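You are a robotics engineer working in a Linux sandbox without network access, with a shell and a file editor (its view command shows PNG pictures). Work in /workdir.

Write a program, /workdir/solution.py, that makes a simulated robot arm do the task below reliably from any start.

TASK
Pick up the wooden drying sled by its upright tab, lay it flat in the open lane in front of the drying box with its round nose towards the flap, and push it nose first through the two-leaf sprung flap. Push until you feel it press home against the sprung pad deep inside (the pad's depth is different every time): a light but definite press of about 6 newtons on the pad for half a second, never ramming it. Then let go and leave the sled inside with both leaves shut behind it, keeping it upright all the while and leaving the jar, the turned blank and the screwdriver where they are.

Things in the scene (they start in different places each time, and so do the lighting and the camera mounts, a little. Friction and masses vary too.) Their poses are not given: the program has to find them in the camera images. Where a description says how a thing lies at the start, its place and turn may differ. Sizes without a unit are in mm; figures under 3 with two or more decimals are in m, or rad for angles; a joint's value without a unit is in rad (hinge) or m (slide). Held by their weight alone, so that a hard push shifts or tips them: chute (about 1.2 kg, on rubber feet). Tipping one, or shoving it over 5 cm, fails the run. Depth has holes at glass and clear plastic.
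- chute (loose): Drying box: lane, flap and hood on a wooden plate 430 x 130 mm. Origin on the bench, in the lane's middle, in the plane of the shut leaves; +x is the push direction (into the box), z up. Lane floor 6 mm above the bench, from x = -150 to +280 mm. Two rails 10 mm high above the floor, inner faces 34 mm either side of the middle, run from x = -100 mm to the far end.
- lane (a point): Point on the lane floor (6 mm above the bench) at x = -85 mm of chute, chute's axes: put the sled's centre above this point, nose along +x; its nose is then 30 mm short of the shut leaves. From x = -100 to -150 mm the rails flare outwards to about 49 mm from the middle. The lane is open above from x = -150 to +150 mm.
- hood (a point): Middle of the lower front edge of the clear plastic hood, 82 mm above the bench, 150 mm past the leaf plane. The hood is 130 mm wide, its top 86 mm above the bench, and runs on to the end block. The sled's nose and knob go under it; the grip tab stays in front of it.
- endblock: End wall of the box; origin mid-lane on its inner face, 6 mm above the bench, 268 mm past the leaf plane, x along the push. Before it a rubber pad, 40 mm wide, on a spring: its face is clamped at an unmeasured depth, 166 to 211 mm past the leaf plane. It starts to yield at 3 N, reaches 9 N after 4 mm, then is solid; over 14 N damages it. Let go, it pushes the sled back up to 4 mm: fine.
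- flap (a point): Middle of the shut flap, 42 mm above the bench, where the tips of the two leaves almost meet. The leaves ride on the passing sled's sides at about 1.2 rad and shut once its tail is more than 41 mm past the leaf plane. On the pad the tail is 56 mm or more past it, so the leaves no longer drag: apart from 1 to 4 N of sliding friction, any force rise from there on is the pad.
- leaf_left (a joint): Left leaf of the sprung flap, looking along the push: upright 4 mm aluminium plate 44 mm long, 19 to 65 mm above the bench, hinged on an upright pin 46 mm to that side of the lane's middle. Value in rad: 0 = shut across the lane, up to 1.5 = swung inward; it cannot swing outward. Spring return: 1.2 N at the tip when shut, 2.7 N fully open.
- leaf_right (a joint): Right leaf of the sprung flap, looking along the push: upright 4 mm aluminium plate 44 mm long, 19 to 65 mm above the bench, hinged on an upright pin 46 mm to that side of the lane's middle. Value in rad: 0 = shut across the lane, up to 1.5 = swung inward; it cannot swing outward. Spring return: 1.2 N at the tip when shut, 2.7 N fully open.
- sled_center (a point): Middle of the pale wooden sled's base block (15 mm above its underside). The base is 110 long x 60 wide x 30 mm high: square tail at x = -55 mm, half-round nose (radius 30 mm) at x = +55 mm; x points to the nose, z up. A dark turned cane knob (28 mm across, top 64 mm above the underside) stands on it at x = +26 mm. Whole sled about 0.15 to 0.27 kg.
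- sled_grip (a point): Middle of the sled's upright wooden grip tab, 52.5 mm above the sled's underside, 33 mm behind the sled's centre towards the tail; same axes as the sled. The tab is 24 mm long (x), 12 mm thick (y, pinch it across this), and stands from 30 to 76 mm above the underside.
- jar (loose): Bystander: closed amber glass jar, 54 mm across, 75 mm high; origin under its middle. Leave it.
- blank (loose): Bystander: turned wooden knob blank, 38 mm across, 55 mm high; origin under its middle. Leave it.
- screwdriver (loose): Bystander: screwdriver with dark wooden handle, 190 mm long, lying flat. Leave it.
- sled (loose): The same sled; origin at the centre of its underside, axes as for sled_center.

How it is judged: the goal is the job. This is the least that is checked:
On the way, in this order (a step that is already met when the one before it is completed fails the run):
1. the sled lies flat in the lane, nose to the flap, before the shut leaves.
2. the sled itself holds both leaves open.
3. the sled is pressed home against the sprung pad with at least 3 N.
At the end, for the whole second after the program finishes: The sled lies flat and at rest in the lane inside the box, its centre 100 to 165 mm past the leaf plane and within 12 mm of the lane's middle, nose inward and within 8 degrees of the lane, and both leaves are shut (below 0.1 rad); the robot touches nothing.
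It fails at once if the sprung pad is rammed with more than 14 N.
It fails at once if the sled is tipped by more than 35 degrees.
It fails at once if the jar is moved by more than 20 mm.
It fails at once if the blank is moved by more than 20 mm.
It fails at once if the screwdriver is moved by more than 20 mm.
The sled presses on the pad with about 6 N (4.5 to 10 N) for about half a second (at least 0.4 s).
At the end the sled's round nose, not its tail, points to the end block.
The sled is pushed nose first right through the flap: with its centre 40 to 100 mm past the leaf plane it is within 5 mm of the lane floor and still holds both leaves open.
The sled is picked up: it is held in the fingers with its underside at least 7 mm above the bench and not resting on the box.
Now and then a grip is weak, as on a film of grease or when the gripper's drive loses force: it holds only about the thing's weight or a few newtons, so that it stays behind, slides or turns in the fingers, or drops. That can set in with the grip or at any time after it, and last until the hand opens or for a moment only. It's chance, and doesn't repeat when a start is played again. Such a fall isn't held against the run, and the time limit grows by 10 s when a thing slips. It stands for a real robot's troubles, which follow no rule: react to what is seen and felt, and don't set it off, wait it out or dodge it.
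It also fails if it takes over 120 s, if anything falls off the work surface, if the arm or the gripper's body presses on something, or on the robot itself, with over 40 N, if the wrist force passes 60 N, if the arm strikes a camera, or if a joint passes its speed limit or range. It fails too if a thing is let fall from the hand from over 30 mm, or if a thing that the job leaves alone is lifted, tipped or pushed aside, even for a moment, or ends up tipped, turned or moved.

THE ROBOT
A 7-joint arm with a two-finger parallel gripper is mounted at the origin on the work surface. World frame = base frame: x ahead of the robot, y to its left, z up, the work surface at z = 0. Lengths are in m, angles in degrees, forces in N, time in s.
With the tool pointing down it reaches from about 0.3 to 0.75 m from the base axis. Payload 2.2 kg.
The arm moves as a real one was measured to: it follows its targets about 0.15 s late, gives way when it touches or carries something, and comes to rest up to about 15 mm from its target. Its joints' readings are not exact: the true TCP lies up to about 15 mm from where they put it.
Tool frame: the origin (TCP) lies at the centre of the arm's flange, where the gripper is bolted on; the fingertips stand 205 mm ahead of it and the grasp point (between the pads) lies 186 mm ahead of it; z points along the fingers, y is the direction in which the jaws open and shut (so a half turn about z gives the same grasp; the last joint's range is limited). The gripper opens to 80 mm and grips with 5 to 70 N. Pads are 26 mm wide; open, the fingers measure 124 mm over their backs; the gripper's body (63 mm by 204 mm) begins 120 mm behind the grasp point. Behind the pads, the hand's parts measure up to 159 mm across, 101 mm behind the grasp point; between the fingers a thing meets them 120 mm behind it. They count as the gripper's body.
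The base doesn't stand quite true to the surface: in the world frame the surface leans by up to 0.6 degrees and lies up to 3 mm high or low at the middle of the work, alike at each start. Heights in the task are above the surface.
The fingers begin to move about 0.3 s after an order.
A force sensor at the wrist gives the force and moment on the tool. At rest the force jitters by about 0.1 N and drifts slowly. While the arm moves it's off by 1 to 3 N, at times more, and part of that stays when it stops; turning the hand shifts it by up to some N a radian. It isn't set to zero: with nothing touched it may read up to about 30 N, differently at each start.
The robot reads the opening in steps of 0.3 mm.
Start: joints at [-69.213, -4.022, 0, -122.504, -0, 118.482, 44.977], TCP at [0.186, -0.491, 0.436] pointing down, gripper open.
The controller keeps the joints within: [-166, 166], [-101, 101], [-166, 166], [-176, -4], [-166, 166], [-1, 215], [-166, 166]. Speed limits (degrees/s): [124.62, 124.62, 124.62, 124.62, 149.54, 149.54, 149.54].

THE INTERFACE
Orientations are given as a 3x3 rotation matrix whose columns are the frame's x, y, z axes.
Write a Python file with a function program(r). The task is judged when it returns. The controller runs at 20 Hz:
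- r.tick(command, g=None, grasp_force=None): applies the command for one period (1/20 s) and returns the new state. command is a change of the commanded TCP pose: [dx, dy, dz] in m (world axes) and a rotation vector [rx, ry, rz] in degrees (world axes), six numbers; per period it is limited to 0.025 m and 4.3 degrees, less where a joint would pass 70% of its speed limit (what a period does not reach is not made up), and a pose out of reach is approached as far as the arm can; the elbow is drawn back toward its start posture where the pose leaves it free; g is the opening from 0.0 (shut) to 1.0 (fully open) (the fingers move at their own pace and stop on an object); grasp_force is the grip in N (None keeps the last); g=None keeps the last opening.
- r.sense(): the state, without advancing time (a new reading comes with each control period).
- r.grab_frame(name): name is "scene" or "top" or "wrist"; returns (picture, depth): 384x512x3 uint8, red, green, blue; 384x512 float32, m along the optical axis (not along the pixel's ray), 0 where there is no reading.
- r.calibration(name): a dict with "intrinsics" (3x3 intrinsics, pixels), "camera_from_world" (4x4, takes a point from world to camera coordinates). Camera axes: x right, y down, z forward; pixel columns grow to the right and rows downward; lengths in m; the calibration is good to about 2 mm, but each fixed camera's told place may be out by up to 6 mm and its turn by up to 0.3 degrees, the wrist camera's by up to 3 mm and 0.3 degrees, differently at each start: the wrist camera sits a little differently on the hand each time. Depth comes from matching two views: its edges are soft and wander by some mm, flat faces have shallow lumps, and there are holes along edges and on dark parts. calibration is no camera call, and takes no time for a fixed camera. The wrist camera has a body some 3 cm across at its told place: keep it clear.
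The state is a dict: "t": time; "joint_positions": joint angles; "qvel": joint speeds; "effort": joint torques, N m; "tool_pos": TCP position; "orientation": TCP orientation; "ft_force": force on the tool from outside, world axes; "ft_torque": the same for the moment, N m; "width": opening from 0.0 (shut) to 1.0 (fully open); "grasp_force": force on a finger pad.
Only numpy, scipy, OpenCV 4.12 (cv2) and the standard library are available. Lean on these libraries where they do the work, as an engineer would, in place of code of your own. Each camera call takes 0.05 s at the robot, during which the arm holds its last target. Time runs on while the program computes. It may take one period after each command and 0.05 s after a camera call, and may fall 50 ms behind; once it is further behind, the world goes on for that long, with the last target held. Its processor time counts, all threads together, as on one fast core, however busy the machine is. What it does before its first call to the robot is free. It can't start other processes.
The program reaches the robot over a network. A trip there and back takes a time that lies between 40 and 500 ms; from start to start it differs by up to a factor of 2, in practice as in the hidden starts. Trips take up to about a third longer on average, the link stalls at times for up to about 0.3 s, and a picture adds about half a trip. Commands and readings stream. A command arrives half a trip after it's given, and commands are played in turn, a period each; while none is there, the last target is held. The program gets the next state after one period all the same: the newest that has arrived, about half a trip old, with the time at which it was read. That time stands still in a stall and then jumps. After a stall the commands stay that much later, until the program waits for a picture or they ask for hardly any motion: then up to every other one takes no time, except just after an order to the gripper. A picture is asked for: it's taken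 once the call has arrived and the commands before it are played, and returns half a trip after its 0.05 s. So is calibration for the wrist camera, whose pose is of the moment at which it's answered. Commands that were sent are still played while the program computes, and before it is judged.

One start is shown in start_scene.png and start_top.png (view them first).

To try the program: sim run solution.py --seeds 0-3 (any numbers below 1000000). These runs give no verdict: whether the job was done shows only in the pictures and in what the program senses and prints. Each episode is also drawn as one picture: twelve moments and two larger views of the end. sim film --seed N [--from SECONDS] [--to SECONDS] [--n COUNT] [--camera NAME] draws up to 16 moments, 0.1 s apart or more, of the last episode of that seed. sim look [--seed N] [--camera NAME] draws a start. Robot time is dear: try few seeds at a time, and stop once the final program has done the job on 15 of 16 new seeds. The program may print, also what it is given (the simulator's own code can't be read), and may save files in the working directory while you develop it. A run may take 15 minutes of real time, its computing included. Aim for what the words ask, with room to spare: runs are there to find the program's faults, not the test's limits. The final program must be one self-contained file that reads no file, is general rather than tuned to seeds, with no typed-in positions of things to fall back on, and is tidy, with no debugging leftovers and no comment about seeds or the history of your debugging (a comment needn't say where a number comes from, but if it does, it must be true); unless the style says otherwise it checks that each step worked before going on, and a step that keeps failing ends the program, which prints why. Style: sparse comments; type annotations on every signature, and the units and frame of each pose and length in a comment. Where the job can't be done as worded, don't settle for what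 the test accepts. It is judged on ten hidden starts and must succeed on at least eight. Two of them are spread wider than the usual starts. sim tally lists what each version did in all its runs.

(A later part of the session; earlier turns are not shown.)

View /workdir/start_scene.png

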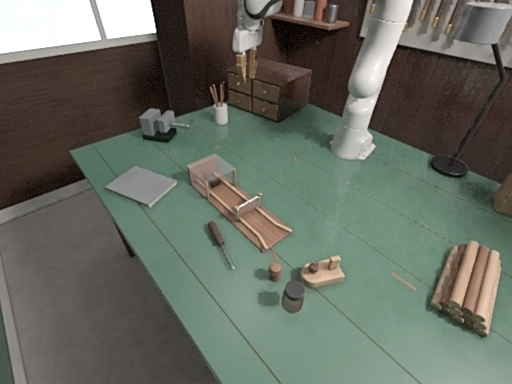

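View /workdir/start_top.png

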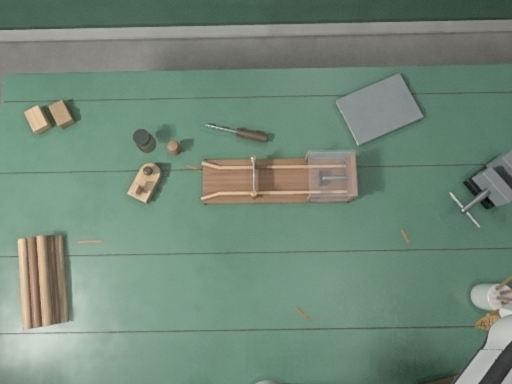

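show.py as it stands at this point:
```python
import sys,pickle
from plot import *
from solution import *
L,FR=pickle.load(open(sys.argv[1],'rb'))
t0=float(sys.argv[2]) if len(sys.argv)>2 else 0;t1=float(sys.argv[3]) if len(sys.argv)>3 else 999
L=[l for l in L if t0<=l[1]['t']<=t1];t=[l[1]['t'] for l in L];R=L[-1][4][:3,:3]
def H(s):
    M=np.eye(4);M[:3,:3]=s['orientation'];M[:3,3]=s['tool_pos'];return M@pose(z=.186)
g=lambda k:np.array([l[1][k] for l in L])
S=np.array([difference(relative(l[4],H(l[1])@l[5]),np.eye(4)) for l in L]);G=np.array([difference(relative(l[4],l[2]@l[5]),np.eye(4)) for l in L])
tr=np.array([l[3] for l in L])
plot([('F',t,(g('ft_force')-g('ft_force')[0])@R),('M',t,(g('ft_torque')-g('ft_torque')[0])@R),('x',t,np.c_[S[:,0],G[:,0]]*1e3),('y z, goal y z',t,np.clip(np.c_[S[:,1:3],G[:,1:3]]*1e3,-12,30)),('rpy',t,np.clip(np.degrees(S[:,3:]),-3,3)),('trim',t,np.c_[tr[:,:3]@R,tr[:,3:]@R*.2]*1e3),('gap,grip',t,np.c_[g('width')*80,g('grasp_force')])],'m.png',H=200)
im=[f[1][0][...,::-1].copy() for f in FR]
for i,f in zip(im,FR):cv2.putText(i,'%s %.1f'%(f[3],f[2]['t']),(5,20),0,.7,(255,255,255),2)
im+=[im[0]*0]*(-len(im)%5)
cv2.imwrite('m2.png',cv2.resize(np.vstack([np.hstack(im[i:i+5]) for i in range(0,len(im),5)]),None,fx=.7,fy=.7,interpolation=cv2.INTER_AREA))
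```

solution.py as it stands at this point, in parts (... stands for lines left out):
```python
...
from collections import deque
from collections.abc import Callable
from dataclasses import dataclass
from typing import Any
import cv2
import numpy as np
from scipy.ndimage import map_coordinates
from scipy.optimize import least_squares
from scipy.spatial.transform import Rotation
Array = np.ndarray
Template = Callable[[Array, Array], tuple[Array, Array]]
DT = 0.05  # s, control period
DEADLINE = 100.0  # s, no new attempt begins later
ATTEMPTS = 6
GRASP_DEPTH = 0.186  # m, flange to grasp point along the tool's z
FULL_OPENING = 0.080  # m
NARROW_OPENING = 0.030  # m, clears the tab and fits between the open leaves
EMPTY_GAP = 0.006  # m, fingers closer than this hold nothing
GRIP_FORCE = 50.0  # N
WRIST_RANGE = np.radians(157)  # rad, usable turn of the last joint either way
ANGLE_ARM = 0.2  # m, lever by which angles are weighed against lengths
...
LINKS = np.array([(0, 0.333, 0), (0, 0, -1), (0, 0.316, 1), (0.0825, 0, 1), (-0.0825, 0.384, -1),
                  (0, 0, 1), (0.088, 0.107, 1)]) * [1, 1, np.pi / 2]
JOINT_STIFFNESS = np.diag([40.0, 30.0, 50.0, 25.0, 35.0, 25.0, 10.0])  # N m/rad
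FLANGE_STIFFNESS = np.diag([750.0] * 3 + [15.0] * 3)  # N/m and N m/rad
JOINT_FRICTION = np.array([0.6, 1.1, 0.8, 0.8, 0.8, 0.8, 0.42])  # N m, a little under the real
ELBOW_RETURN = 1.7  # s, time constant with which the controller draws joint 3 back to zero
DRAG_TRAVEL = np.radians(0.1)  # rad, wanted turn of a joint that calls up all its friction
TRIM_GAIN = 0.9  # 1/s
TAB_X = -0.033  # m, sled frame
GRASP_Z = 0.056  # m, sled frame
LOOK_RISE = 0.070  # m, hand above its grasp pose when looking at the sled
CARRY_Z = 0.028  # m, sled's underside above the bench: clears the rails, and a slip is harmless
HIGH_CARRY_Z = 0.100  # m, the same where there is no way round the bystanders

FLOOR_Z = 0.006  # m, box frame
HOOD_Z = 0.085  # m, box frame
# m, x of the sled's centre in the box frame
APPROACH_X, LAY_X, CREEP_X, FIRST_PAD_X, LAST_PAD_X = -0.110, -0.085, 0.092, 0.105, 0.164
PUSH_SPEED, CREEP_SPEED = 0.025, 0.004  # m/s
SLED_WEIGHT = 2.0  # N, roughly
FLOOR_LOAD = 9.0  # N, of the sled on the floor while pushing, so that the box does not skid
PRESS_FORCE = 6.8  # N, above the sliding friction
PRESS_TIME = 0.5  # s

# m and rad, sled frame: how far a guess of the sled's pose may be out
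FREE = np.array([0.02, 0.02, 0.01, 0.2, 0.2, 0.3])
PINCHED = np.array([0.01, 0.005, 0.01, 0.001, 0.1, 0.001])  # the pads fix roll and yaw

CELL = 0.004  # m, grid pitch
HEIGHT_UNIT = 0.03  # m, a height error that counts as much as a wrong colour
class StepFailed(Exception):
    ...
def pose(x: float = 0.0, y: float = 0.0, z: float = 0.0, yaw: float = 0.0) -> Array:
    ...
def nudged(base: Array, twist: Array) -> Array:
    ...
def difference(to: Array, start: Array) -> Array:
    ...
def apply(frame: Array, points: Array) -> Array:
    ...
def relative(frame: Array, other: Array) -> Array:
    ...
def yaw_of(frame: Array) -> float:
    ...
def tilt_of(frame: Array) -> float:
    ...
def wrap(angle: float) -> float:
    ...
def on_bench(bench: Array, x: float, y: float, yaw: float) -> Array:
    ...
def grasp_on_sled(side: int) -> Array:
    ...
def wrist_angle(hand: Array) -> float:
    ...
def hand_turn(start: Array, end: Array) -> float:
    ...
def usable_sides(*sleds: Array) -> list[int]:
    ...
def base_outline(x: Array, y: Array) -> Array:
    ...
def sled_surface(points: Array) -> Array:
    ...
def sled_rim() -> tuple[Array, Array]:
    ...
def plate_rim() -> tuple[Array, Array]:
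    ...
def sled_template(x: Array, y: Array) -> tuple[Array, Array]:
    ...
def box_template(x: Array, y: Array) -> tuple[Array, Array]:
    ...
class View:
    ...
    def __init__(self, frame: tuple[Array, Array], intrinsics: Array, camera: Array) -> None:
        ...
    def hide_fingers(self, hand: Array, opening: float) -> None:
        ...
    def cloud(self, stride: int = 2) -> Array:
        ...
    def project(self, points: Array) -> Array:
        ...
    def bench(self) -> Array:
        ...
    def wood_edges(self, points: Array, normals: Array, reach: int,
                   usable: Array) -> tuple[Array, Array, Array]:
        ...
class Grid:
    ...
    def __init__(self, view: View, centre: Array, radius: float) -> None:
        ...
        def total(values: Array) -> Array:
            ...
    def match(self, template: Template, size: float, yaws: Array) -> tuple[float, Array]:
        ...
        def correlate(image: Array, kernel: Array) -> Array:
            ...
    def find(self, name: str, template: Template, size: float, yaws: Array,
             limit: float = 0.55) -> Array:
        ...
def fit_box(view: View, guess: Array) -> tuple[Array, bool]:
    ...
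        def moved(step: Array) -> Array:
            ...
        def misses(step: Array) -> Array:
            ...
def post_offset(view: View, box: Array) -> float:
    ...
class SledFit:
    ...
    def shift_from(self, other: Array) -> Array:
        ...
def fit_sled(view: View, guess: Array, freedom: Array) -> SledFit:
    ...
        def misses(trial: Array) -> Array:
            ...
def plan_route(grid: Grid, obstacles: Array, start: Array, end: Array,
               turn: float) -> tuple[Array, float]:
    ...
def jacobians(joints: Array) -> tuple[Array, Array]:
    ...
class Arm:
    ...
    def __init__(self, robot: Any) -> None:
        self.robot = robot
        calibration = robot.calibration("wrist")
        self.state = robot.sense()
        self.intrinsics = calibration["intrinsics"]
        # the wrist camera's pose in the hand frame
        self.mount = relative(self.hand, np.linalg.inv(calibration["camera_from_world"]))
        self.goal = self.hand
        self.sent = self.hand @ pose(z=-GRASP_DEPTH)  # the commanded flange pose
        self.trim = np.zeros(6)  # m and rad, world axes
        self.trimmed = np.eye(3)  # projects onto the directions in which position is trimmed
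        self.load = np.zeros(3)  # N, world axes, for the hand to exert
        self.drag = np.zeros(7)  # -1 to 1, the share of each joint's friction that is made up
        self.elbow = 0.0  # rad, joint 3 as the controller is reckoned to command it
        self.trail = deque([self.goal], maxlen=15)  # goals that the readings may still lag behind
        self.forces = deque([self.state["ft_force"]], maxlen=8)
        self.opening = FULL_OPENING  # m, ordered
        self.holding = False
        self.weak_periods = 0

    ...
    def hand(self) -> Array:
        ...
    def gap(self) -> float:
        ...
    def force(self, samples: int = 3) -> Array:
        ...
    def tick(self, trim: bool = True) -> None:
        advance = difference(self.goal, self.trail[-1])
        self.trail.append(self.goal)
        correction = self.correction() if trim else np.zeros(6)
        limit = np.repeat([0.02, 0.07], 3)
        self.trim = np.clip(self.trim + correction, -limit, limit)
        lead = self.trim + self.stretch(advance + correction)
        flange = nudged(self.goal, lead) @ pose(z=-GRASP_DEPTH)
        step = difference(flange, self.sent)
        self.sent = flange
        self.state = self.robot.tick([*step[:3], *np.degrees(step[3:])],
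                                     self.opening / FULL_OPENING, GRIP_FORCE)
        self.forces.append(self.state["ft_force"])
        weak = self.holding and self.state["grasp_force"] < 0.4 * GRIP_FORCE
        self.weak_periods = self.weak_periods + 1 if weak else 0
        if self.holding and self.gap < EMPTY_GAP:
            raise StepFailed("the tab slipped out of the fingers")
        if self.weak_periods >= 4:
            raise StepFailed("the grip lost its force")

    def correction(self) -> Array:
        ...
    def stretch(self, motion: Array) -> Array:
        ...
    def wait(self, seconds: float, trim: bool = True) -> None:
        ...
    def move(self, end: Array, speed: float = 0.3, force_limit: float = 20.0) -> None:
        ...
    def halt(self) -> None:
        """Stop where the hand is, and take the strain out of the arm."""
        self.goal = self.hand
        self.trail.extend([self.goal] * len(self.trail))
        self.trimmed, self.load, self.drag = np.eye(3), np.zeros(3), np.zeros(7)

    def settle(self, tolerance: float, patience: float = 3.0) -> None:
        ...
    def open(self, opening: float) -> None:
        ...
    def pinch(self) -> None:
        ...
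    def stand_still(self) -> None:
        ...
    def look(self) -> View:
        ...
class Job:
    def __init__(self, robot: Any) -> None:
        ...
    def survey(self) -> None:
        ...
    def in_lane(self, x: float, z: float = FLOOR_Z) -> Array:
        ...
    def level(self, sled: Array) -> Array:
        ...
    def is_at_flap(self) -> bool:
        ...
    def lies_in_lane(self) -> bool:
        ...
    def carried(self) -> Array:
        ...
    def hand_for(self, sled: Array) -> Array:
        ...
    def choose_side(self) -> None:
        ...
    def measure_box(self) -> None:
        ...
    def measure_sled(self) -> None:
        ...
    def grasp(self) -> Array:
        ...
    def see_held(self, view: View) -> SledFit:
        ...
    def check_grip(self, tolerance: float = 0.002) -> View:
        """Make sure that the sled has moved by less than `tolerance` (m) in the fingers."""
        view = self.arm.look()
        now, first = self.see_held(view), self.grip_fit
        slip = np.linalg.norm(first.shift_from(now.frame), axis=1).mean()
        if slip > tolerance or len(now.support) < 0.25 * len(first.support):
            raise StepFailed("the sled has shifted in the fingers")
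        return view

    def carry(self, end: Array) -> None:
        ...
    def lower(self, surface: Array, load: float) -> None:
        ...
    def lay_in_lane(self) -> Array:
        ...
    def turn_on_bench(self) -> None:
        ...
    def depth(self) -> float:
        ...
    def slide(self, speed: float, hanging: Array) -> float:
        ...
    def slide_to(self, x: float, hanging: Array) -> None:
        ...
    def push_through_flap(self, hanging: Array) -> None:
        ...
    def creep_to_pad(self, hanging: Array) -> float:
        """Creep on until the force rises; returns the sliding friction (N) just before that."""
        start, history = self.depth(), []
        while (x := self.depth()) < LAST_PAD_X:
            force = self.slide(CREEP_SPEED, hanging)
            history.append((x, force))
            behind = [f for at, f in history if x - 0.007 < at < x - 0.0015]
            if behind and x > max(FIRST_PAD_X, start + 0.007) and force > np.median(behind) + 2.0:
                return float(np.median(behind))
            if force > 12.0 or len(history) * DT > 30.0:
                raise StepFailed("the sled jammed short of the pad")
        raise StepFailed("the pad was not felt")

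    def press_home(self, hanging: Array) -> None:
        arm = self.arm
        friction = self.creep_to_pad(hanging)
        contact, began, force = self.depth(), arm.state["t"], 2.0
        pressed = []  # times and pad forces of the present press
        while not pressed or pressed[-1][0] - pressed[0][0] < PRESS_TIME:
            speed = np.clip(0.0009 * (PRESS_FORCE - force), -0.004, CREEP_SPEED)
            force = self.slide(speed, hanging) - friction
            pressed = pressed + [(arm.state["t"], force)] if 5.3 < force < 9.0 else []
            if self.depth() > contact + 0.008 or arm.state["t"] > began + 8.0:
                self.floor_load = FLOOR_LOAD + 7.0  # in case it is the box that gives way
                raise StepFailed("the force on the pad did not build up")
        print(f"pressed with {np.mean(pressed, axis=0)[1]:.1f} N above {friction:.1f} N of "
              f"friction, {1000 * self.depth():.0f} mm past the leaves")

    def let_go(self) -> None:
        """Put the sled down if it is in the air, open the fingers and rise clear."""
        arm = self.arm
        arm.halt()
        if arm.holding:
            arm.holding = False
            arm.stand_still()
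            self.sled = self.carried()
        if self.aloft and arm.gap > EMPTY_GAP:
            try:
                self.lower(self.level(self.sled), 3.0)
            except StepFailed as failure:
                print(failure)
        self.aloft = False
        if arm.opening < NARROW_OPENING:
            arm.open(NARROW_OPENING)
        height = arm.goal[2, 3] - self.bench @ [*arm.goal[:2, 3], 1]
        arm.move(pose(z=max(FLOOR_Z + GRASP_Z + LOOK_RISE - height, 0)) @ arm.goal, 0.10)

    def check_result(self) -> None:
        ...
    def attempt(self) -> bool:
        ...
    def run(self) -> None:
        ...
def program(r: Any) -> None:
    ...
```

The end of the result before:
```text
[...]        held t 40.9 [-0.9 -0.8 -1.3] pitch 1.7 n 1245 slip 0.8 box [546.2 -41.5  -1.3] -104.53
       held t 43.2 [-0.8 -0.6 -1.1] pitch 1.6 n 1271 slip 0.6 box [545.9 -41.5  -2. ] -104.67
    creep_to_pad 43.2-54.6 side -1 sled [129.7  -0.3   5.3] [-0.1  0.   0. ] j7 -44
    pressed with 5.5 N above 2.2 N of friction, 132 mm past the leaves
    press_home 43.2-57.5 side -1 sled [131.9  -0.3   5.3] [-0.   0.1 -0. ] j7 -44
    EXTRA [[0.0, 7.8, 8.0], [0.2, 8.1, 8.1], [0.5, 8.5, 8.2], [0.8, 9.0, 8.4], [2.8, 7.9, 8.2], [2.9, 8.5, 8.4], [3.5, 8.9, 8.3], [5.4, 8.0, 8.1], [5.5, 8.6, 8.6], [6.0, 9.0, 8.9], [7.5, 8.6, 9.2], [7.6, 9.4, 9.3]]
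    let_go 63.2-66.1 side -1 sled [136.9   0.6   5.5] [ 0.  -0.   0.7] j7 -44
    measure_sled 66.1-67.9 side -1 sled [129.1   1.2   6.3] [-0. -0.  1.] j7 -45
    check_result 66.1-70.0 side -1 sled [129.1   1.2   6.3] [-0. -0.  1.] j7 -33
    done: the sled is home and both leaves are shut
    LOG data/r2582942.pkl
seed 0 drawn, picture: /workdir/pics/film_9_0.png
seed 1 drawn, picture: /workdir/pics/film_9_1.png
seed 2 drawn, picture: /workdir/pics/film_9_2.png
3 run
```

```bash
cd /workdir; python3 show.py data/r2582942.pkl 24 70; sim tally
```

View /workdir/m.png

View /workdir/pics/film_9_2.png

```text
version 1, probe.py: 2 runs, on seeds 0-1; peak wrist force 0 N, highest fall 0 mm, largest shift of a thing to be left alone 0 mm
version 2, probe2.py: 2 runs, on seeds 0-1; peak wrist force 2 N, highest fall 0 mm, largest shift of a thing to be left alone 0 mm
version 3, dev.py: 2 runs, on seeds 0-1; peak wrist force 15 N, highest fall 26 mm, largest shift of a thing to be left alone 120 mm
version 4, dev.py: 3 runs, on seeds 0-2; peak wrist force 13 N, highest fall 0 mm, largest shift of a thing to be left alone 0 mm
The program as it stands hasn't run.
```

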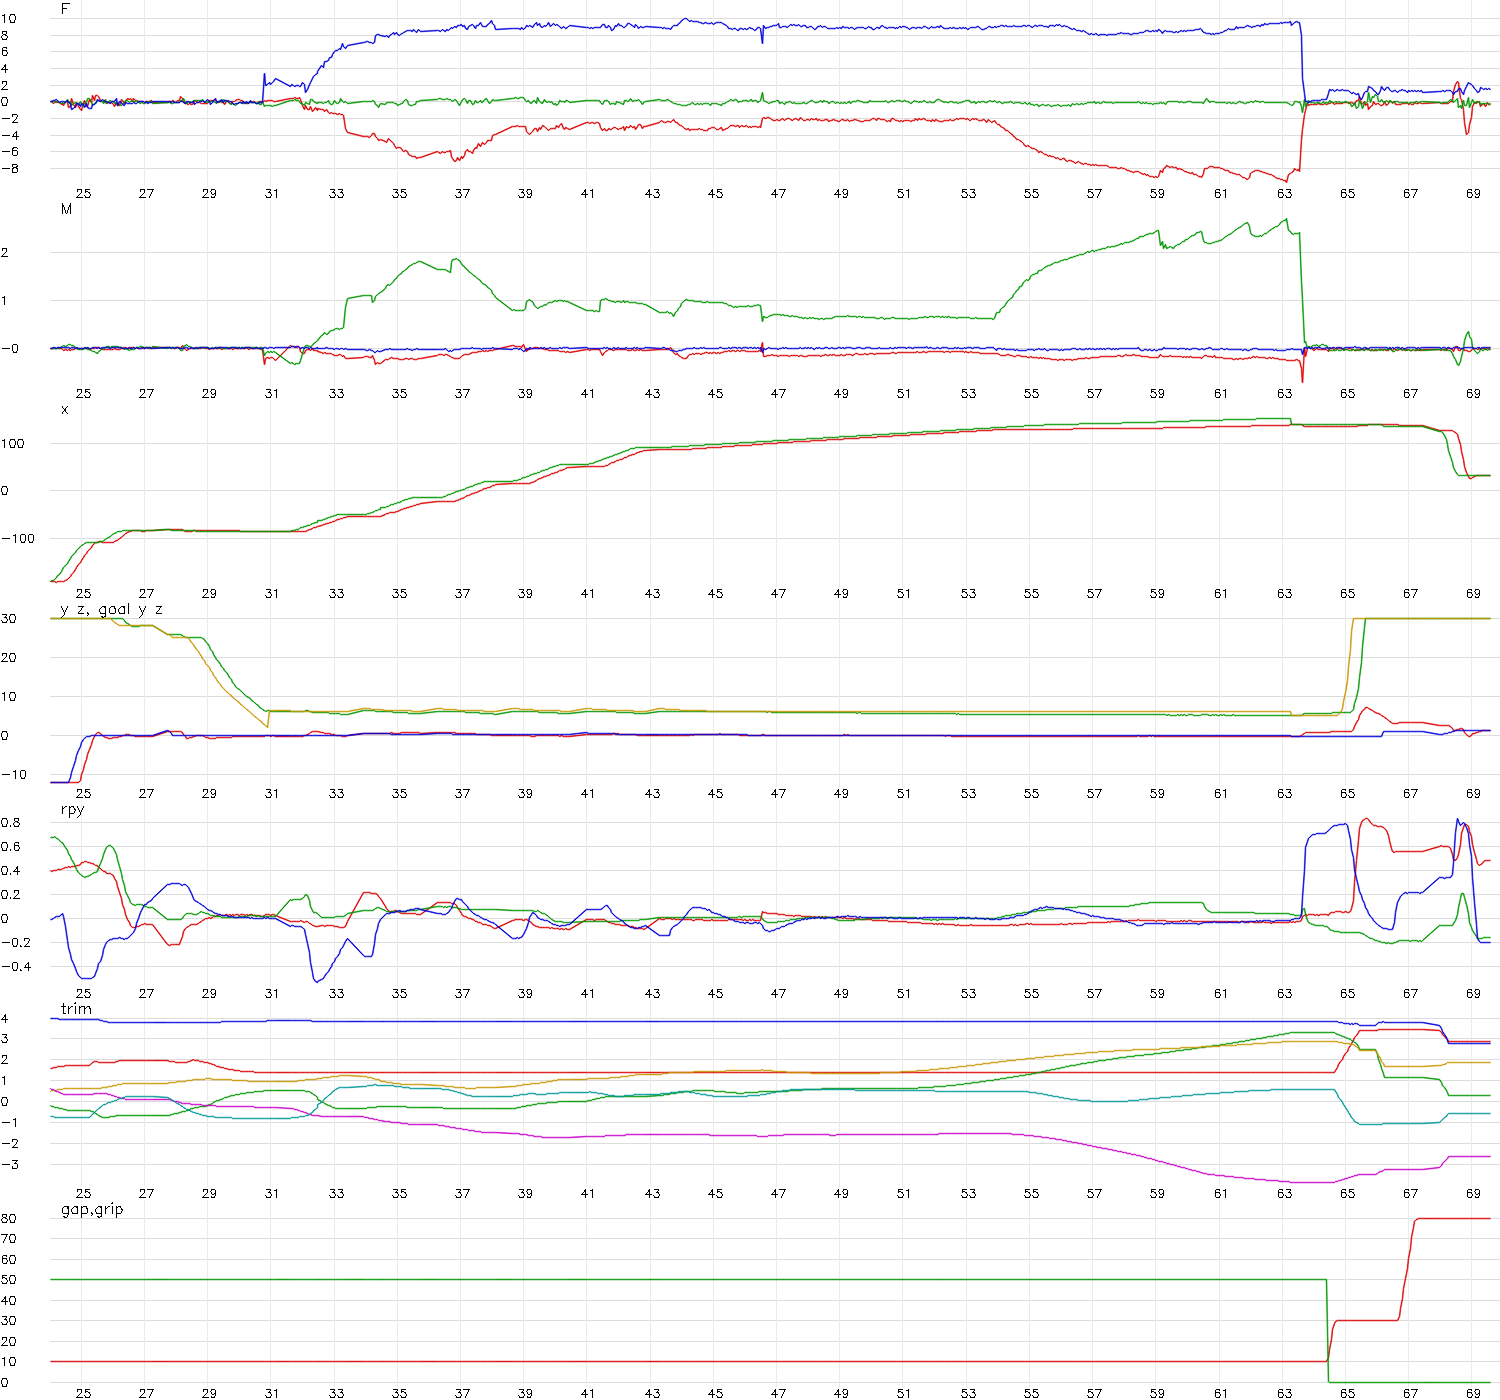

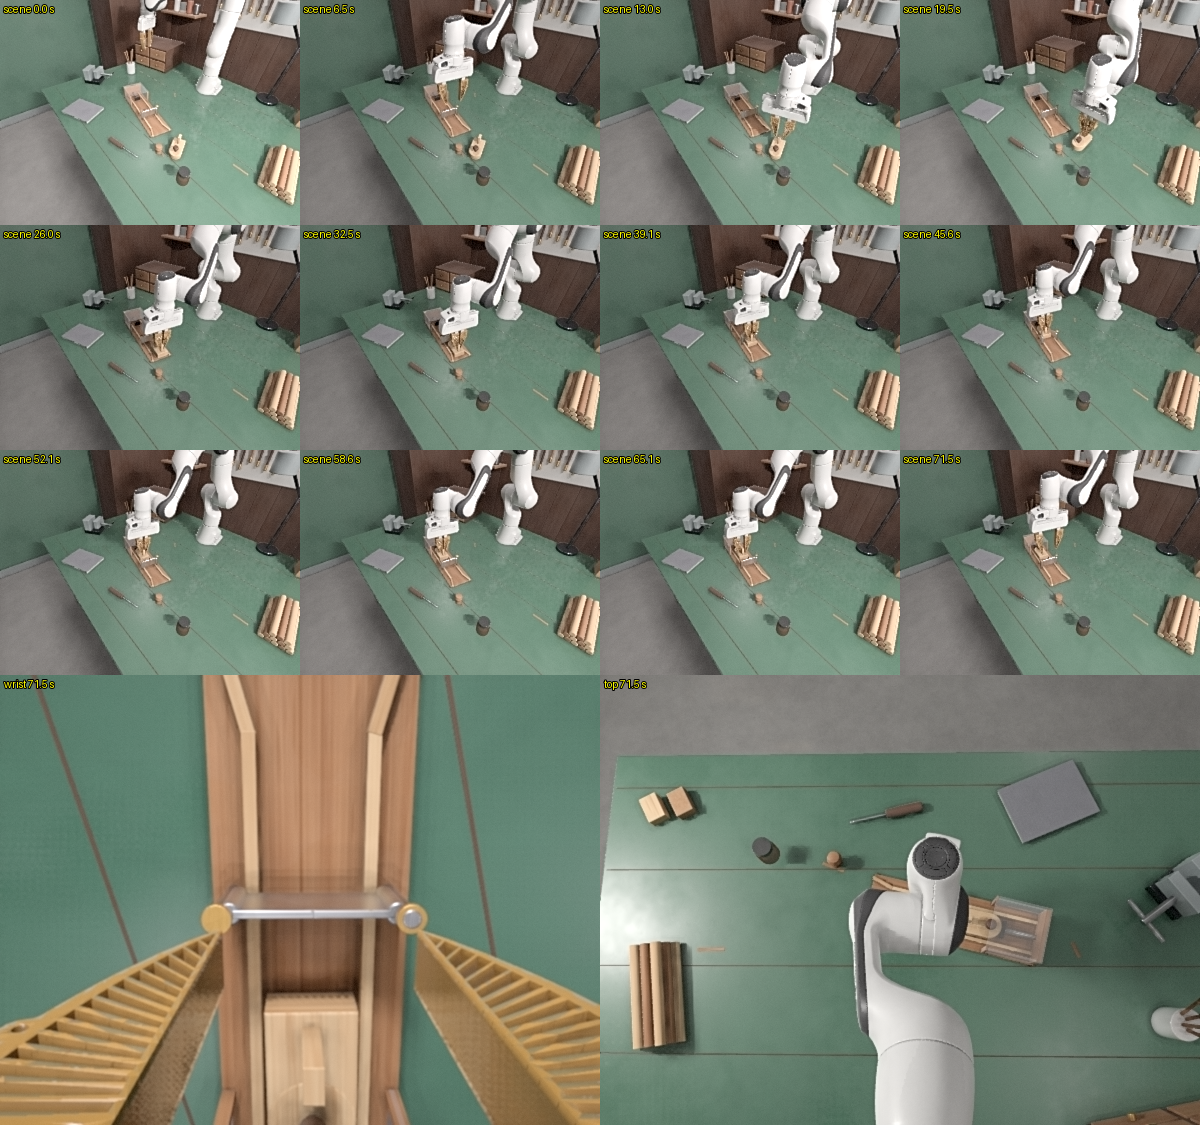

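```bash
cd /workdir; python3 - <<'E'
s=open('solution.py').read()
def rep(a,b):
    global s
    assert s.count(a)==1,a
    s=s.replace(a,b)
rep('FLOOR_LOAD = 9.0','FLOOR_LOAD = 12.0')
rep('PRESS_FORCE = 6.8','PRESS_FORCE = 6.3')
rep('0.025, 0.004  # m/s','0.025, 0.005  # m/s')
rep('PRESS_TIME = 0.5  # s','PRESS_TIME = 0.3  # s, as felt; the lag of link and arm adds 0.2 s or more')
rep('0.0009 * (PRESS_FORCE','0.0014 * (PRESS_FORCE')
rep('5.3 < force < 9.0','5.4 < force < 9.0')
rep('''        self.trimmed = np.eye(3)  # proj''','''        self.free_trim = self.trim  # as it was before the hand bore down on anything
        self.trimmed = np.eye(3)  # proj''')
rep('''        lead = self.trim +''','''        if not self.load.any():
            self.free_trim = self.trim
        lead = self.trim +''')
rep('''        self.trimmed, self.load, self.drag = np.eye(3), np.zeros(3), np.zeros(7)
''','''        self.trim, self.trimmed = self.free_trim, np.eye(3)
        self.load, self.drag = np.zeros(3), np.zeros(7)
''')
rep('height, 0)) @ arm.goal, 0.10)','height, 0)) @ arm.goal, 0.06)')
rep('> 15.0:','> 17.0:')
rep('force > 12.0 or','force > 13.0 or')
open('solution.py','w').write(s)
h=open('harness.txt').read()
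h=h.replace("if name not in('see_held','slide_to','check_grip')","if name not in('see_held','slide_to','check_grip','measure_box','press_home')")
h=h.replace("    print('   held t","    if sl>1.0 or TAG[-1]=='grasp':print('   held t").replace(",'box',(self.box[:3,3]*1e3).round(1),'%.2f'%np.degrees(yaw_of(self.box)));return f",")\n    return f")
h=h.replace("import pickle, os, time","import pickle, os, time\nnp.set_printoptions(suppress=True)")
open('harness.txt','w').write(h)
E
cat solution.py harness.txt > dev.py; sim run dev.py --seeds 3-10 | grep -v drawn
```

```text
seed 3: ran (64.38 s, 2.07 s of it while the program computed)
  peaks (forces smoothed over 0.04 s; joint_speed as a share of its limit): {'wrist_N': 12.98, 'joint_speed': 0.33}
  printed:
    measure_sled 6.3-9.9 side -1 sled [-380.6  -81.8    9.6] [ 0.9  0.4 15.3] j7 -16
       held t 16.0 [-0.6  0.2 -1.4] pitch 1.6 n 1162 slip 0.0
    grasp 9.9-16.0 side -1 sled [-382.3  -82.     9.4] [ 0.8  0.8 15.3] j7 -19
       route [0.437 0.348] [0.517 0.108] clear 0.020 turn -15
    carry 16.0-22.3 side -1 sled [-134.2  -10.4   35.9] [0.9 0.5 0.1] j7 -32
    lower 25.6-28.2 side -1 sled [-85.5   0.5   6.6] [ 0.1  0.  -0. ] j7 -36
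       held t 40.9 [-1.8 -0.9 -1.7] pitch 2.3 n 1202 slip 1.0
    creep_to_pad 40.9-53.1 side -1 sled [143.6  -0.2   5.1] [-0.1  0.1  0. ] j7 -60
    pressed with 5.6 N above 2.2 N of friction, 146 mm past the leaves
    let_go 55.0-58.5 side -1 sled [143.5   0.9   5.5] [-0.   0.2  0.3] j7 -61
    measure_sled 58.5-60.5 side -1 sled [143.2   1.8   6.5] [-0.   0.  -0.4] j7 -61
    check_result 58.5-62.8 side -1 sled [143.2   1.8   6.5] [-0.   0.  -0.4] j7 -48
    done: the sled is home and both leaves are shut
    LOG data/r2592508.pkl
seed 4: ran (65.66 s, 1.93 s of it while the program computed)
  peaks (forces smoothed over 0.04 s; joint_speed as a share of its limit): {'wrist_N': 13.39, 'joint_speed': 0.29}
  printed:
    measure_sled 7.7-11.2 side -1 sled [-162.5 -206.2    6.2] [ 0.3  0.6 -5.7] j7 10
       held t 17.2 [-1.4  0.3 -1.7] pitch 1.8 n 1159 slip 0.0
    grasp 11.2-17.2 side -1 sled [-163.5 -206.5    6.1] [ 0.2  0.7 -6. ] j7 9
       route [0.454 0.248] [0.454 0.248] clear 0.034 turn 6
    carry 17.2-25.2 side -1 sled [-113.2  -24.    36.1] [ 0.5  0.6 -0.2] j7 -13
    lower 29.2-32.0 side -1 sled [-85.2  -0.4   6.7] [ 0.1 -0.   0. ] j7 -16
    creep_to_pad 46.0-54.0 side -1 sled [120.2  -0.2   5.7] [-0.  0. -0.] j7 -33
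    pressed with 5.8 N above 2.8 N of friction, 122 mm past the leaves
    let_go 55.5-59.3 side -1 sled [119.9   0.    6.2] [0.1 0.2 0.3] j7 -34
    measure_sled 59.3-61.5 side -1 sled [119.8   0.4   6.2] [ 0.  -0.   0.2] j7 -34
    check_result 59.3-64.1 side -1 sled [119.8   0.4   6.2] [ 0.  -0.   0.2] j7 -24
    done: the sled is home and both leaves are shut
    LOG data/r2592493.pkl
seed 5: ran (71.06 s, 2.13 s of it while the program computed)
  peaks (forces smoothed over 0.04 s; joint_speed as a share of its limit): {'wrist_N': 13.55, 'joint_speed': 0.68}
  printed:
    measure_sled 6.6-10.5 side -1 sled [-440.2 -125.9    9.9] [  -0.1    1.2 -116.8] j7 115
       held t 16.1 [-0.3  1.2 -2. ] pitch 2.5 n 845 slip 0.0
    grasp 10.5-16.1 side -1 sled [-440.7 -128.8   10.1] [  -0.6    1.1 -116.9] j7 112
       route [0.52  0.335] [0.52  0.335] clear 0.040 turn 117
    carry 16.1-28.4 side -1 sled [-121.3   -6.1   39. ] [ 1.3  0.6 -0.2] j7 -33
    lower 31.7-34.1 side -1 sled [-85.6   0.    6.6] [ 0.  0. -0.] j7 -36
       held t 34.9 [-1.  -1.6 -1.4] pitch 1.7 n 849 slip 1.5
       held t 39.6 [-1.1 -1.  -1.6] pitch 1.9 n 843 slip 1.1
       held t 42.0 [-1.  -1.2 -1.4] pitch 1.8 n 854 slip 1.2
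       held t 44.5 [-1.2 -2.3 -1.4] pitch 1.7 n 888 slip 2.3
       held t 47.0 [-1.4 -1.1 -1.6] pitch 2.1 n 881 slip 1.1
    creep_to_pad 47.0-59.4 side -1 sled [142.4  -0.2   5. ] [-0.1  0.   0. ] j7 -58
    pressed with 5.5 N above 2.9 N of friction, 144 mm past the leaves
    let_go 61.4-65.0 side -1 sled [142.2   0.7   5.3] [-0.   0.2  0.3] j7 -58
    measure_sled 65.0-67.0 side -1 sled [142.4   2.4   6.5] [-0.  -0.   0.4] j7 -58
    check_result 65.0-69.5 side -1 sled [142.4   2.4   6.5] [-0.  -0.   0.4] j7 -46
    done: the sled is home and both leaves are shut
    LOG data/r2592945.pkl
seed 6: ran (77.36 s, 2.08 s of it while the program computed)
  peaks (forces smoothed over 0.04 s; joint_speed as a share of its limit): {'wrist_N': 13.78, 'joint_speed': 0.6}
  printed:
    measure_sled 7.0-11.6 side -1 sled [-410.1   16.9    9.8] [  -0.2    1.4 -150.5] j7 131
       held t 17.7 [ 0.2  1.4 -3. ] pitch 2.3 n 1052 slip 0.0
    grasp 11.6-17.7 side -1 sled [-411.9   15.1   10.8] [  -0.5    1.7 -150.4] j7 131
       route [0.648 0.276] [0.588 0.216] clear 0.026 turn 150
    carry 17.7-29.5 side -1 sled [-133.5   -4.7   35.5] [ 0.8  0.5 -0.2] j7 -35
    lower 33.1-35.8 side -1 sled [-85.4   0.8   7.6] [ 0. -0. -0.] j7 -40
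       held t 39.3 [-1.  -1.4 -2.5] pitch 1.7 n 1069 slip 1.3
       held t 42.0 [-0.7 -1.5 -2.5] pitch 1.6 n 1066 slip 1.5
       held t 44.7 [-1.  -1.3 -2.5] pitch 1.7 n 1071 slip 1.2
    creep_to_pad 50.0-64.4 side -1 sled [150.   -0.4   5.6] [-0.1  0.2 -0. ] j7 -62
    pressed with 5.6 N above 2.9 N of friction, 152 mm past the leaves
    let_go 66.8-70.8 side -1 sled [149.8   0.7   5.9] [-0.   0.3  0.2] j7 -62
    measure_sled 70.8-73.0 side -1 sled [153.1   1.1   6.5] [-0.   0.  -0.4] j7 -62
    check_result 70.8-75.7 side -1 sled [153.1   1.1   6.5] [-0.   0.  -0.4] j7 -49
    done: the sled is home and both leaves are shut
    LOG data/r2593015.pkl
seed 7: ran (61.82 s, 1.92 s of it while the program computed)
  peaks (forces smoothed over 0.04 s; joint_speed as a share of its limit): {'wrist_N': 12.52, 'joint_speed': 0.42}
  printed:
    measure_sled 6.2-9.1 side -1 sled [ -88.6 -202.1    4. ] [ 0.3  0.6 32.2] j7 -35
       held t 15.0 [-3.  -0.7 -1.4] pitch 1.9 n 1271 slip 0.0
    grasp 9.1-15.0 side -1 sled [ -90.1 -203.5    4.1] [ 0.4  0.6 32.2] j7 -36
       route [0.393 0.181] [0.553 0.181] clear 0.036 turn -32
    carry 15.0-21.4 side -1 sled [-109.2  -11.4   34.4] [ 0.6  0.7 -0.3] j7 -16
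    lower 24.7-27.4 side -1 sled [-85.4  -0.5   6.3] [ 0. -0. -0.] j7 -18
    creep_to_pad 39.5-51.1 side -1 sled [139.9  -0.1   4.9] [ 0.  -0.   0.1] j7 -39
    pressed with 5.7 N above 2.5 N of friction, 142 mm past the leaves
    let_go 52.9-56.3 side -1 sled [139.7   0.    5.3] [0.  0.1 0.3] j7 -39
    measure_sled 56.3-58.1 side -1 sled [139.6   1.2   6.4] [-0.  -0.   0.4] j7 -39
    check_result 56.3-60.3 side -1 sled [139.6   1.2   6.4] [-0.  -0.   0.4] j7 -27
    done: the sled is home and both leaves are shut
    LOG data/r2597583.pkl
seed 8: ran (65.53 s, 2.02 s of it while the program computed)
  peaks (forces smoothed over 0.04 s; joint_speed as a share of its limit): {'wrist_N': 13.32, 'joint_speed': 0.6}
  printed:
    measure_sled 6.3-10.4 side -1 sled [-234.3   81.4    3.9] [  -0.1    0.4 -142.4] j7 106
       held t 16.3 [ 0.3 -0.4 -1.6] pitch 1.9 n 1135 slip 0.0
    grasp 10.4-16.3 side -1 sled [-236.    81.3    4. ] [  -0.2    0.4 -142.6] j7 102
       route [0.516 0.134] [0.516 0.134] clear 0.041 turn 142
    carry 16.3-25.1 side -1 sled [-116.2    3.9   30.6] [-0.1  0.3 -0.1] j7 -48
    lower 28.2-30.6 side -1 sled [-85.1   0.    6.4] [ 0.   0.  -0.1] j7 -51
    creep_to_pad 42.7-54.5 side -1 sled [139.6  -0.2   5.1] [-0.1  0.1  0. ] j7 -77
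    pressed with 5.5 N above 3.0 N of friction, 142 mm past the leaves
    let_go 56.7-60.0 side -1 sled [140.8   0.5   5.3] [-0.1  0.2  0.2] j7 -77
    measure_sled 60.0-61.8 side -1 sled [136.6   1.1   6.4] [-0.  -0.  -0.7] j7 -77
    check_result 60.0-64.0 side -1 sled [136.6   1.1   6.4] [-0.  -0.  -0.7] j7 -66
    done: the sled is home and both leaves are shut
    LOG data/r2597844.pkl
seed 9: ran (68.93 s, 2.05 s of it while the program computed)
  peaks (forces smoothed over 0.04 s; joint_speed as a share of its limit): {'wrist_N': 12.96, 'joint_speed': 0.66}
  printed:
    measure_sled 6.5-10.8 side -1 sled [-482.9   40.7   10.7] [   0.8    1.1 -121.8] j7 102
       held t 16.4 [ 1.9  1.5 -2.2] pitch 1.5 n 990 slip 0.0
    grasp 10.8-16.4 side -1 sled [-482.7   38.1   11.3] [   0.7    1.4 -121.8] j7 102
       route [0.568 0.393] [0.548 0.373] clear 0.034 turn 122
    carry 16.4-29.2 side -1 sled [-123.3   -0.6   38.6] [ 1.  -0.1 -0.2] j7 -46
    lower 32.6-35.1 side -1 sled [-85.3   0.    7.2] [ 0.   0.1 -0. ] j7 -50
       held t 48.2 [-1. -1. -2.] pitch 1.6 n 1030 slip 1.0
    creep_to_pad 48.2-57.6 side -1 sled [125.9   0.    6.1] [-0.1  0.1  0.1] j7 -69
    pressed with 5.6 N above 2.4 N of friction, 128 mm past the leaves
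    let_go 59.2-62.9 side -1 sled [126.1   1.2   6.5] [-0.   0.2  0.3] j7 -70
    measure_sled 62.9-64.9 side -1 sled [125.7   1.3   6.4] [-0.   0.  -0.2] j7 -70
    check_result 62.9-67.4 side -1 sled [125.7   1.3   6.4] [-0.   0.  -0.2] j7 -61
    done: the sled is home and both leaves are shut
    LOG data/r2598627.pkl
seed 10: ran (61.56 s, 1.88 s of it while the program computed)
  peaks (forces smoothed over 0.04 s; joint_speed as a share of its limit): {'wrist_N': 12.02, 'joint_speed': 0.62}
  printed:
    measure_sled 6.6-10.1 side -1 sled [-237.4  -81.3    6.3] [  0.2   0.7 -56.1] j7 50
       held t 16.3 [ 1.3 -1.6 -2.3] pitch 1.5 n 1188 slip 0.0
    grasp 10.1-16.3 side -1 sled [-237.9  -82.9    7.2] [  0.4   0.7 -56.2] j7 47
       route [0.623 0.24 ] [0.623 0.18 ] clear 0.032 turn 56
    carry 16.3-23.2 side -1 sled [-116.7  -11.4   34.8] [ 0.8  0.4 -0.1] j7 -18
    lower 26.7-29.3 side -1 sled [-84.5  -0.3   7.7] [ 0.1 -0.1 -0. ] j7 -21
    creep_to_pad 42.3-49.6 side -1 sled [118.1  -0.3   6.4] [-0.   0.2 -0. ] j7 -40
    pressed with 5.5 N above 2.3 N of friction, 120 mm past the leaves
    let_go 52.2-55.7 side -1 sled [117.8   0.3   7.1] [0.1 0.3 0.1] j7 -40
    measure_sled 55.7-57.7 side -1 sled [118.4   0.7   6.3] [-0.  -0.   0.3] j7 -40
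    check_result 55.7-60.0 side -1 sled [118.4   0.7   6.3] [-0.  -0.   0.3] j7 -31
    done: the sled is home and both leaves are shut
    LOG data/r2598028.pkl
8 run
```

```bash
cd /workdir; python3 - <<'E'
s=open('solution.py').read()
def rep(a,b):
    global s
    assert s.count(a)==1,a
    s=s.replace(a,b)
rep('first.shift_from(now.frame), axis=1)','first.shift_from(now.frame)[:, [0, 2]], axis=1)')
rep('0.105, 0.164','0.105, 0.165')
open('solution.py','w').write(s)
h=open('harness.txt').read()
h=h.replace("apply(g.frame,g.support),axis=1)","apply(g.frame,g.support)*[1,0,1]-apply(f.frame,g.support)*[0,1,0],axis=1)")
h=h.replace("        st=s.r.tick(c,g,f)\n","        st=s.r.tick(c,g,f)\n        if FAULT and MASK[0]>0:st=dict(st,grasp_force=50.);MASK[0]-=1\n")
h+='''
MASK=[0]
def make_fault(*specs):
    specs=list(specs);act=[None]
    def F(j,g,f):
        if act[0] is None and specs and j.arm.holding and specs[0][0](j):
            act[0]=list(specs.pop(0)[1:]);print('FAULT at %.1f'%j.arm.state['t'],act[0],TAG[-1],'x %.0f'%(j.depth()*1e3))
        if act[0]:
            act[0][1]-=1
            if g>0.2 or act[0][1]<0:act[0]=None
            else:MASK[0]=25;return act[0][0]/80,5.
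        return g,f
    return F
'''
open('harness.txt','w').write(h)
E
mk(){ (cat solution.py harness.txt; echo "$2") > dev_$1.py; }
FWD='_i=Job.survey
def survey(self):_i(self);self.side=1
Job.survey=survey'
mk a "FAULT=make_fault((lambda j:'carry' in TAG and j.depth()>-0.30,0,9999),(lambda j:'slide_to' in TAG and j.depth()>-0.045,11.9,9999))"
mk b "FAULT=make_fault((lambda j:'carry' in TAG and j.depth()>-0.17,14,12),(lambda j:'creep_to_pad' in TAG and j.depth()>0.11,11.9,9999))"
mk c "$FWD"
mk d "$FWD
FAULT=make_fault((lambda j:'carry' in TAG and j.depth()>-0.20,11.9,9999),(lambda j:TAG[-1]=='press_home',11.9,9999))"
(sim run dev_a.py --seeds 3 > a.txt; sim run dev_b.py --seeds 5 > b.txt; sim run dev_c.py --seeds 6 > c.txt; sim run dev_d.py --seeds 8 > d.txt); cat a.txt b.txt c.txt d.txt
```

```text
seed 3: ran (108.94 s, 2.56 s of it while the program computed)
  peaks (forces smoothed over 0.04 s; joint_speed as a share of its limit): {'wrist_N': 13.18, 'joint_speed': 0.49}
  printed:
    measure_sled 6.2-10.2 side -1 sled [-380.6  -81.7    9.5] [ 0.9  0.4 15.4] j7 -17
       held t 16.3 [-1.   0.2 -1.2] pitch 1.6 n 1181 slip 0.0
    grasp 10.2-16.3 side -1 sled [-382.2  -82.1    9.3] [ 0.8  0.7 15.4] j7 -19
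       route [0.437 0.348] [0.517 0.108] clear 0.020 turn -15
    FAULT at 19.7 [0, 9999] carry x -296
    carry 16.3-22.7 side -1 sled [-133.9  -10.2   35.9] [0.9 0.4 0.1] j7 -32
    lower 26.0-28.6 side -1 sled [-85.5   0.4   6.5] [ 0.1  0.  -0. ] j7 -36
       held t 34.0 [-4.6 -0.2  2.8] pitch 1.8 n 1429 slip 5.5
    at 34.0 s: the sled has shifted in the fingers
    let_go 34.0-37.7 side -1 sled [-25.9  -2.1   2. ] [-0.2  0.2  0.4] j7 -43
    measure_sled 37.7-39.6 side -1 sled [-62.2  -0.8   6.4] [-0.  -0.  -2.2] j7 -43
       held t 45.3 [-5.6  0.1 -0.7] pitch 2.2 n 1367 slip 4.6
    grasp 39.6-45.3 side -1 sled [-67.    0.4   6.5] [ 0.1  0.  -2.2] j7 -36
    FAULT at 47.8 [11.9, 9999] slide_to x -33
       held t 50.2 [-20.1   3.8   6.9] pitch 1.2 n 1661 slip 20.6
    at 50.2 s: the sled has shifted in the fingers
    let_go 50.2-53.7 side -1 sled [-0.  -0.4 -1.7] [-0.3  0.4  0.2] j7 -46
    measure_sled 53.7-62.3 side -1 sled [-67.1   1.    6.5] [ -0.    0.  178.1] j7 137
    grasp 62.3-69.2 side -1 sled [-67.1   1.    6.5] [ -0.    0.  178.1] j7 136
    at 69.2 s: the fingers shut to 22 mm, not on the tab
    let_go 69.2-71.8 side -1 sled [-67.1   1.    6.5] [ -0.    0.  178.1] j7 136
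    measure_sled 71.8-73.7 side -1 sled [-66.6   1.6   6.5] [ -0.    0.  177.7] j7 136
    grasp 73.7-80.8 side -1 sled [-66.6   1.6   6.5] [ -0.    0.  177.7] j7 137
    at 80.8 s: the fingers shut to 22 mm, not on the tab
    let_go 80.8-83.3 side -1 sled [-66.6   1.6   6.5] [ -0.    0.  177.7] j7 137
    measure_sled 83.3-85.3 side -1 sled [-66.3   2.4   6.6] [  0.    0.  178.9] j7 137
    grasp 85.3-93.4 side -1 sled [-66.3   2.4   6.6] [  0.    0.  178.9] j7 135
    at 93.4 s: the fingers shut to 22 mm, not on the tab
    let_go 93.4-95.8 side -1 sled [-66.3   2.4   6.6] [  0.    0.  178.9] j7 135
    measure_sled 95.8-97.8 side -1 sled [-66.7   3.3   6.5] [  0.    0.  178.4] j7 135
    grasp 97.8-104.8 side -1 sled [-66.7   3.3   6.5] [  0.    0.  178.4] j7 136
    at 104.8 s: the fingers shut to 22 mm, not on the tab
    let_go 104.8-107.3 side -1 sled [-66.7   3.3   6.5] [  0.    0.  178.4] j7 136
    giving up: no time is left for another attempt
    LOG data/r2611097.pkl
seed 3 drawn, picture: /workdir/pics/film_18_3.png
1 run
seed 5: ran (89.44 s, 2.18 s of it while the program computed)
  peaks (forces smoothed over 0.04 s; joint_speed as a share of its limit): {'wrist_N': 13.27, 'joint_speed': 0.69}
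  printed:
    measure_sled 6.5-10.3 side -1 sled [-440.2 -125.8   10. ] [  -0.1    1.2 -116.8] j7 115
    grasp 10.3-15.5 side -1 sled [-441.6 -127.    10.3] [  -0.6    1.1 -116.8] j7 112
    at 15.5 s: the grip lost its force
    let_go 15.5-18.9 side -1 sled [-441.4 -126.9   10.2] [  -0.5    1.1 -116.8] j7 111
    measure_sled 18.9-20.9 side -1 sled [-438.9 -126.3    9.9] [  -0.1    1.1 -117.5] j7 111
       held t 27.2 [ 1.4  1.3 -2.2] pitch 2.6 n 806 slip 0.0
    grasp 20.9-27.2 side -1 sled [-439.5 -129.     9.9] [  -0.2    1.3 -117.5] j7 112
       route [0.519 0.334] [0.519 0.334] clear 0.040 turn 117
    FAULT at 39.1 [14, 12] carry x -167
    carry 27.2-39.6 side -1 sled [-121.7   -6.5   38.9] [ 1.2  0.6 -0.2] j7 -33
    at 40.6 s: the hand met something on its way
    lower 41.4-42.3 side -1 sled [-102.1    2.2   36.9] [0.7 0.6 0.7] j7 -35
    let_go 40.6-44.6 side -1 sled [-102.1    2.2   36.9] [0.7 0.6 0.7] j7 -35
    measure_sled 44.6-46.6 side -1 sled [-102.4    2.5    6.3] [-0.  -0.   0.8] j7 -35
       held t 52.3 [-2.8  0.9 -1.7] pitch 2.2 n 1037 slip 4.2
    grasp 46.6-52.3 side -1 sled [-104.     3.4    6.3] [0.1 0.  0.7] j7 -35
    FAULT at 70.4 [11.9, 9999] creep_to_pad x 110
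    creep_to_pad 65.0-78.0 side -1 sled [144.5   0.8  -2.5] [0.1 0.  0.1] j7 -58
    pressed with 5.5 N above 2.8 N of friction, 147 mm past the leaves
    let_go 79.9-83.5 side -1 sled [144.7   1.9  -1.2] [0.1 0.1 0.3] j7 -59
    measure_sled 83.5-85.4 side -1 sled [142.8   2.9   6.6] [0.  0.  0.1] j7 -58
    check_result 83.5-87.9 side -1 sled [142.8   2.9   6.6] [0.  0.  0.1] j7 -46
    done: the sled is home and both leaves are shut
    LOG data/r2619014.pkl
seed 5 drawn, picture: /workdir/pics/film_19_5.png
1 run
seed 6: ran (78.23 s, 2.19 s of it while the program computed)
  peaks (forces smoothed over 0.04 s; joint_speed as a share of its limit): {'wrist_N': 13.73, 'joint_speed': 0.51}
  printed:
    measure_sled 7.2-12.7 side 1 sled [-407.3   21.5    5.3] [   0.8    0.6 -150.4] j7 -44
       held t 19.0 [ 3.4 -1.   0. ] pitch 0.3 n 4552 slip 0.0
    grasp 12.7-19.0 side 1 sled [-410.7   20.6    5.3] [   0.8    0.7 -150.4] j7 -47
       route [0.651 0.275] [0.591 0.215] clear 0.022 turn -210
    carry 19.0-31.6 side 1 sled [-131.7   -3.8   34.9] [ 0.4 -0.5 -0.5] j7 142
    lower 35.2-37.9 side 1 sled [-85.3   0.1   6.5] [ 0.  0. -0.] j7 139
    creep_to_pad 51.9-66.1 side 1 sled [150.6  -0.    5.1] [-0.1 -0.   0.1] j7 118
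    pressed with 5.8 N above 3.0 N of friction, 153 mm past the leaves
    let_go 67.7-71.6 side 1 sled [150.6   1.1   5.4] [-0.   0.2  0.3] j7 118
    measure_sled 71.6-74.1 side 1 sled [148.3   0.4   6.4] [-0.   0.   0.4] j7 124
    check_result 71.6-76.6 side 1 sled [148.3   0.4   6.4] [-0.   0.   0.4] j7 130
    done: the sled is home and both leaves are shut
    LOG data/r2625943.pkl
seed 6 drawn, picture: /workdir/pics/film_20_6.png
1 run
seed 8: stopped at 120.01 s: out of time (120.01 s, 2.62 s of it while the program computed)
  peaks (forces smoothed over 0.04 s; joint_speed as a share of its limit): {'wrist_N': 14.6, 'joint_speed': 0.7}
  printed:
    measure_sled 6.3-11.3 side 1 sled [-226.4   83.9    1.8] [   0.7    0.7 -142.5] j7 -75
       held t 17.1 [3.1 0.2 0. ] pitch 0.1 n 4589 slip 0.0
    grasp 11.3-17.1 side 1 sled [-229.2   82.2    1.9] [   0.6    0.7 -142.7] j7 -78
       route [0.519 0.131] [0.519 0.131] clear 0.044 turn -217
    FAULT at 24.6 [11.9, 9999] carry x -197
       held t 25.6 [ -6.8   0.  -12.6] pitch -0.8 n 3879 slip 14.4
    carry 17.1-25.6 side 1 sled [-167.6   40.4   30.9] [ 0.5 -0.5  0.2] j7 138
    at 25.6 s: the sled has shifted in the fingers
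    lower 26.1-28.0 side 1 sled [-167.6   40.4   30.9] [ 0.5 -0.5  0.3] j7 139
    let_go 25.6-30.4 side 1 sled [-167.6   40.4   30.9] [ 0.5 -0.5  0.3] j7 139
    measure_sled 30.4-32.1 side 1 sled [-167.8   39.6   12.1] [15.1 -5.1 -0.9] j7 139
    grasp 32.1-39.3 side 1 sled [-168.    40.1   11.5] [15.1 -5.  -1.1] j7 163
    at 39.3 s: the grip lost its force
    let_go 39.3-42.5 side 1 sled [-168.    40.2   11.7] [15.1 -5.  -1.1] j7 164
    measure_sled 42.5-45.1 side 1 sled [-167.8   39.6   12.1] [15.2 -5.1 -2.6] j7 140
       held t 53.7 [-5.6  0.7  3.1] pitch 0.6 n 3864 slip 12.1
    grasp 45.1-53.7 side 1 sled [-174.9   40.6   11.5] [15.5 -4.4 -2.5] j7 144
    at 53.7 s: the fingers are not on the middle of the tab
    let_go 53.7-56.9 side 1 sled [-174.5   40.9   11.6] [15.5 -4.3 -2.5] j7 138
    measure_sled 56.9-59.6 side 1 sled [-167.1   39.4   11.9] [14.8 -5.6 -6.5] j7 142
       held t 68.0 [-9.  -0.2  3.4] pitch 0.9 n 3794 slip 1.5
    grasp 59.6-68.0 side 1 sled [-174.4   42.3   11.2] [14.9 -5.5 -6.6] j7 145
    at 68.0 s: the fingers are not on the middle of the tab
    let_go 68.0-71.1 side 1 sled [-174.2   42.4   11.2] [14.9 -5.4 -6.6] j7 143
    measure_sled 71.1-73.8 side 1 sled [-168.6   40.8   11.9] [ 14.9  -6.2 -12.5] j7 147
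       held t 81.7 [-7.2  0.4  3.9] pitch 0.6 n 3951 slip 2.0
    grasp 73.8-81.7 side 1 sled [-174.6   43.4   10.9] [ 14.8  -5.8 -12.5] j7 151
       route [0.489 0.067] [0.489 0.067] clear 0.044 turn 13
    carry 81.7-86.5 side 1 sled [-116.     5.    29.8] [-0.1 -0.1 -0.6] j7 111
    lower 92.1-95.2 side 1 sled [-85.2  -0.1   3.6] [-0.1 -0.  -0.1] j7 106
       held t 95.8 [-1.3 -0.9  3.9] pitch 0.4 n 4043 slip 1.0
       held t 100.2 [-0.5 -0.7  4.5] pitch -0.7 n 4095 slip 1.3
       held t 104.9 [-1.3 -0.3  4.1] pitch 0.1 n 4058 slip 1.3
       held t 107.2 [-1.1 -0.7  4.2] pitch -0.1 n 4058 slip 1.2
    creep_to_pad 107.2-118.9 side 1 sled [138.6   0.1   1.9] [0.  0.5 0. ] j7 71
    FAULT at 118.9 [11.9, 9999] press_home x 139
    LOG data/r2637907.pkl
seed 8 drawn, picture: /workdir/pics/film_21_8.png
1 run
```

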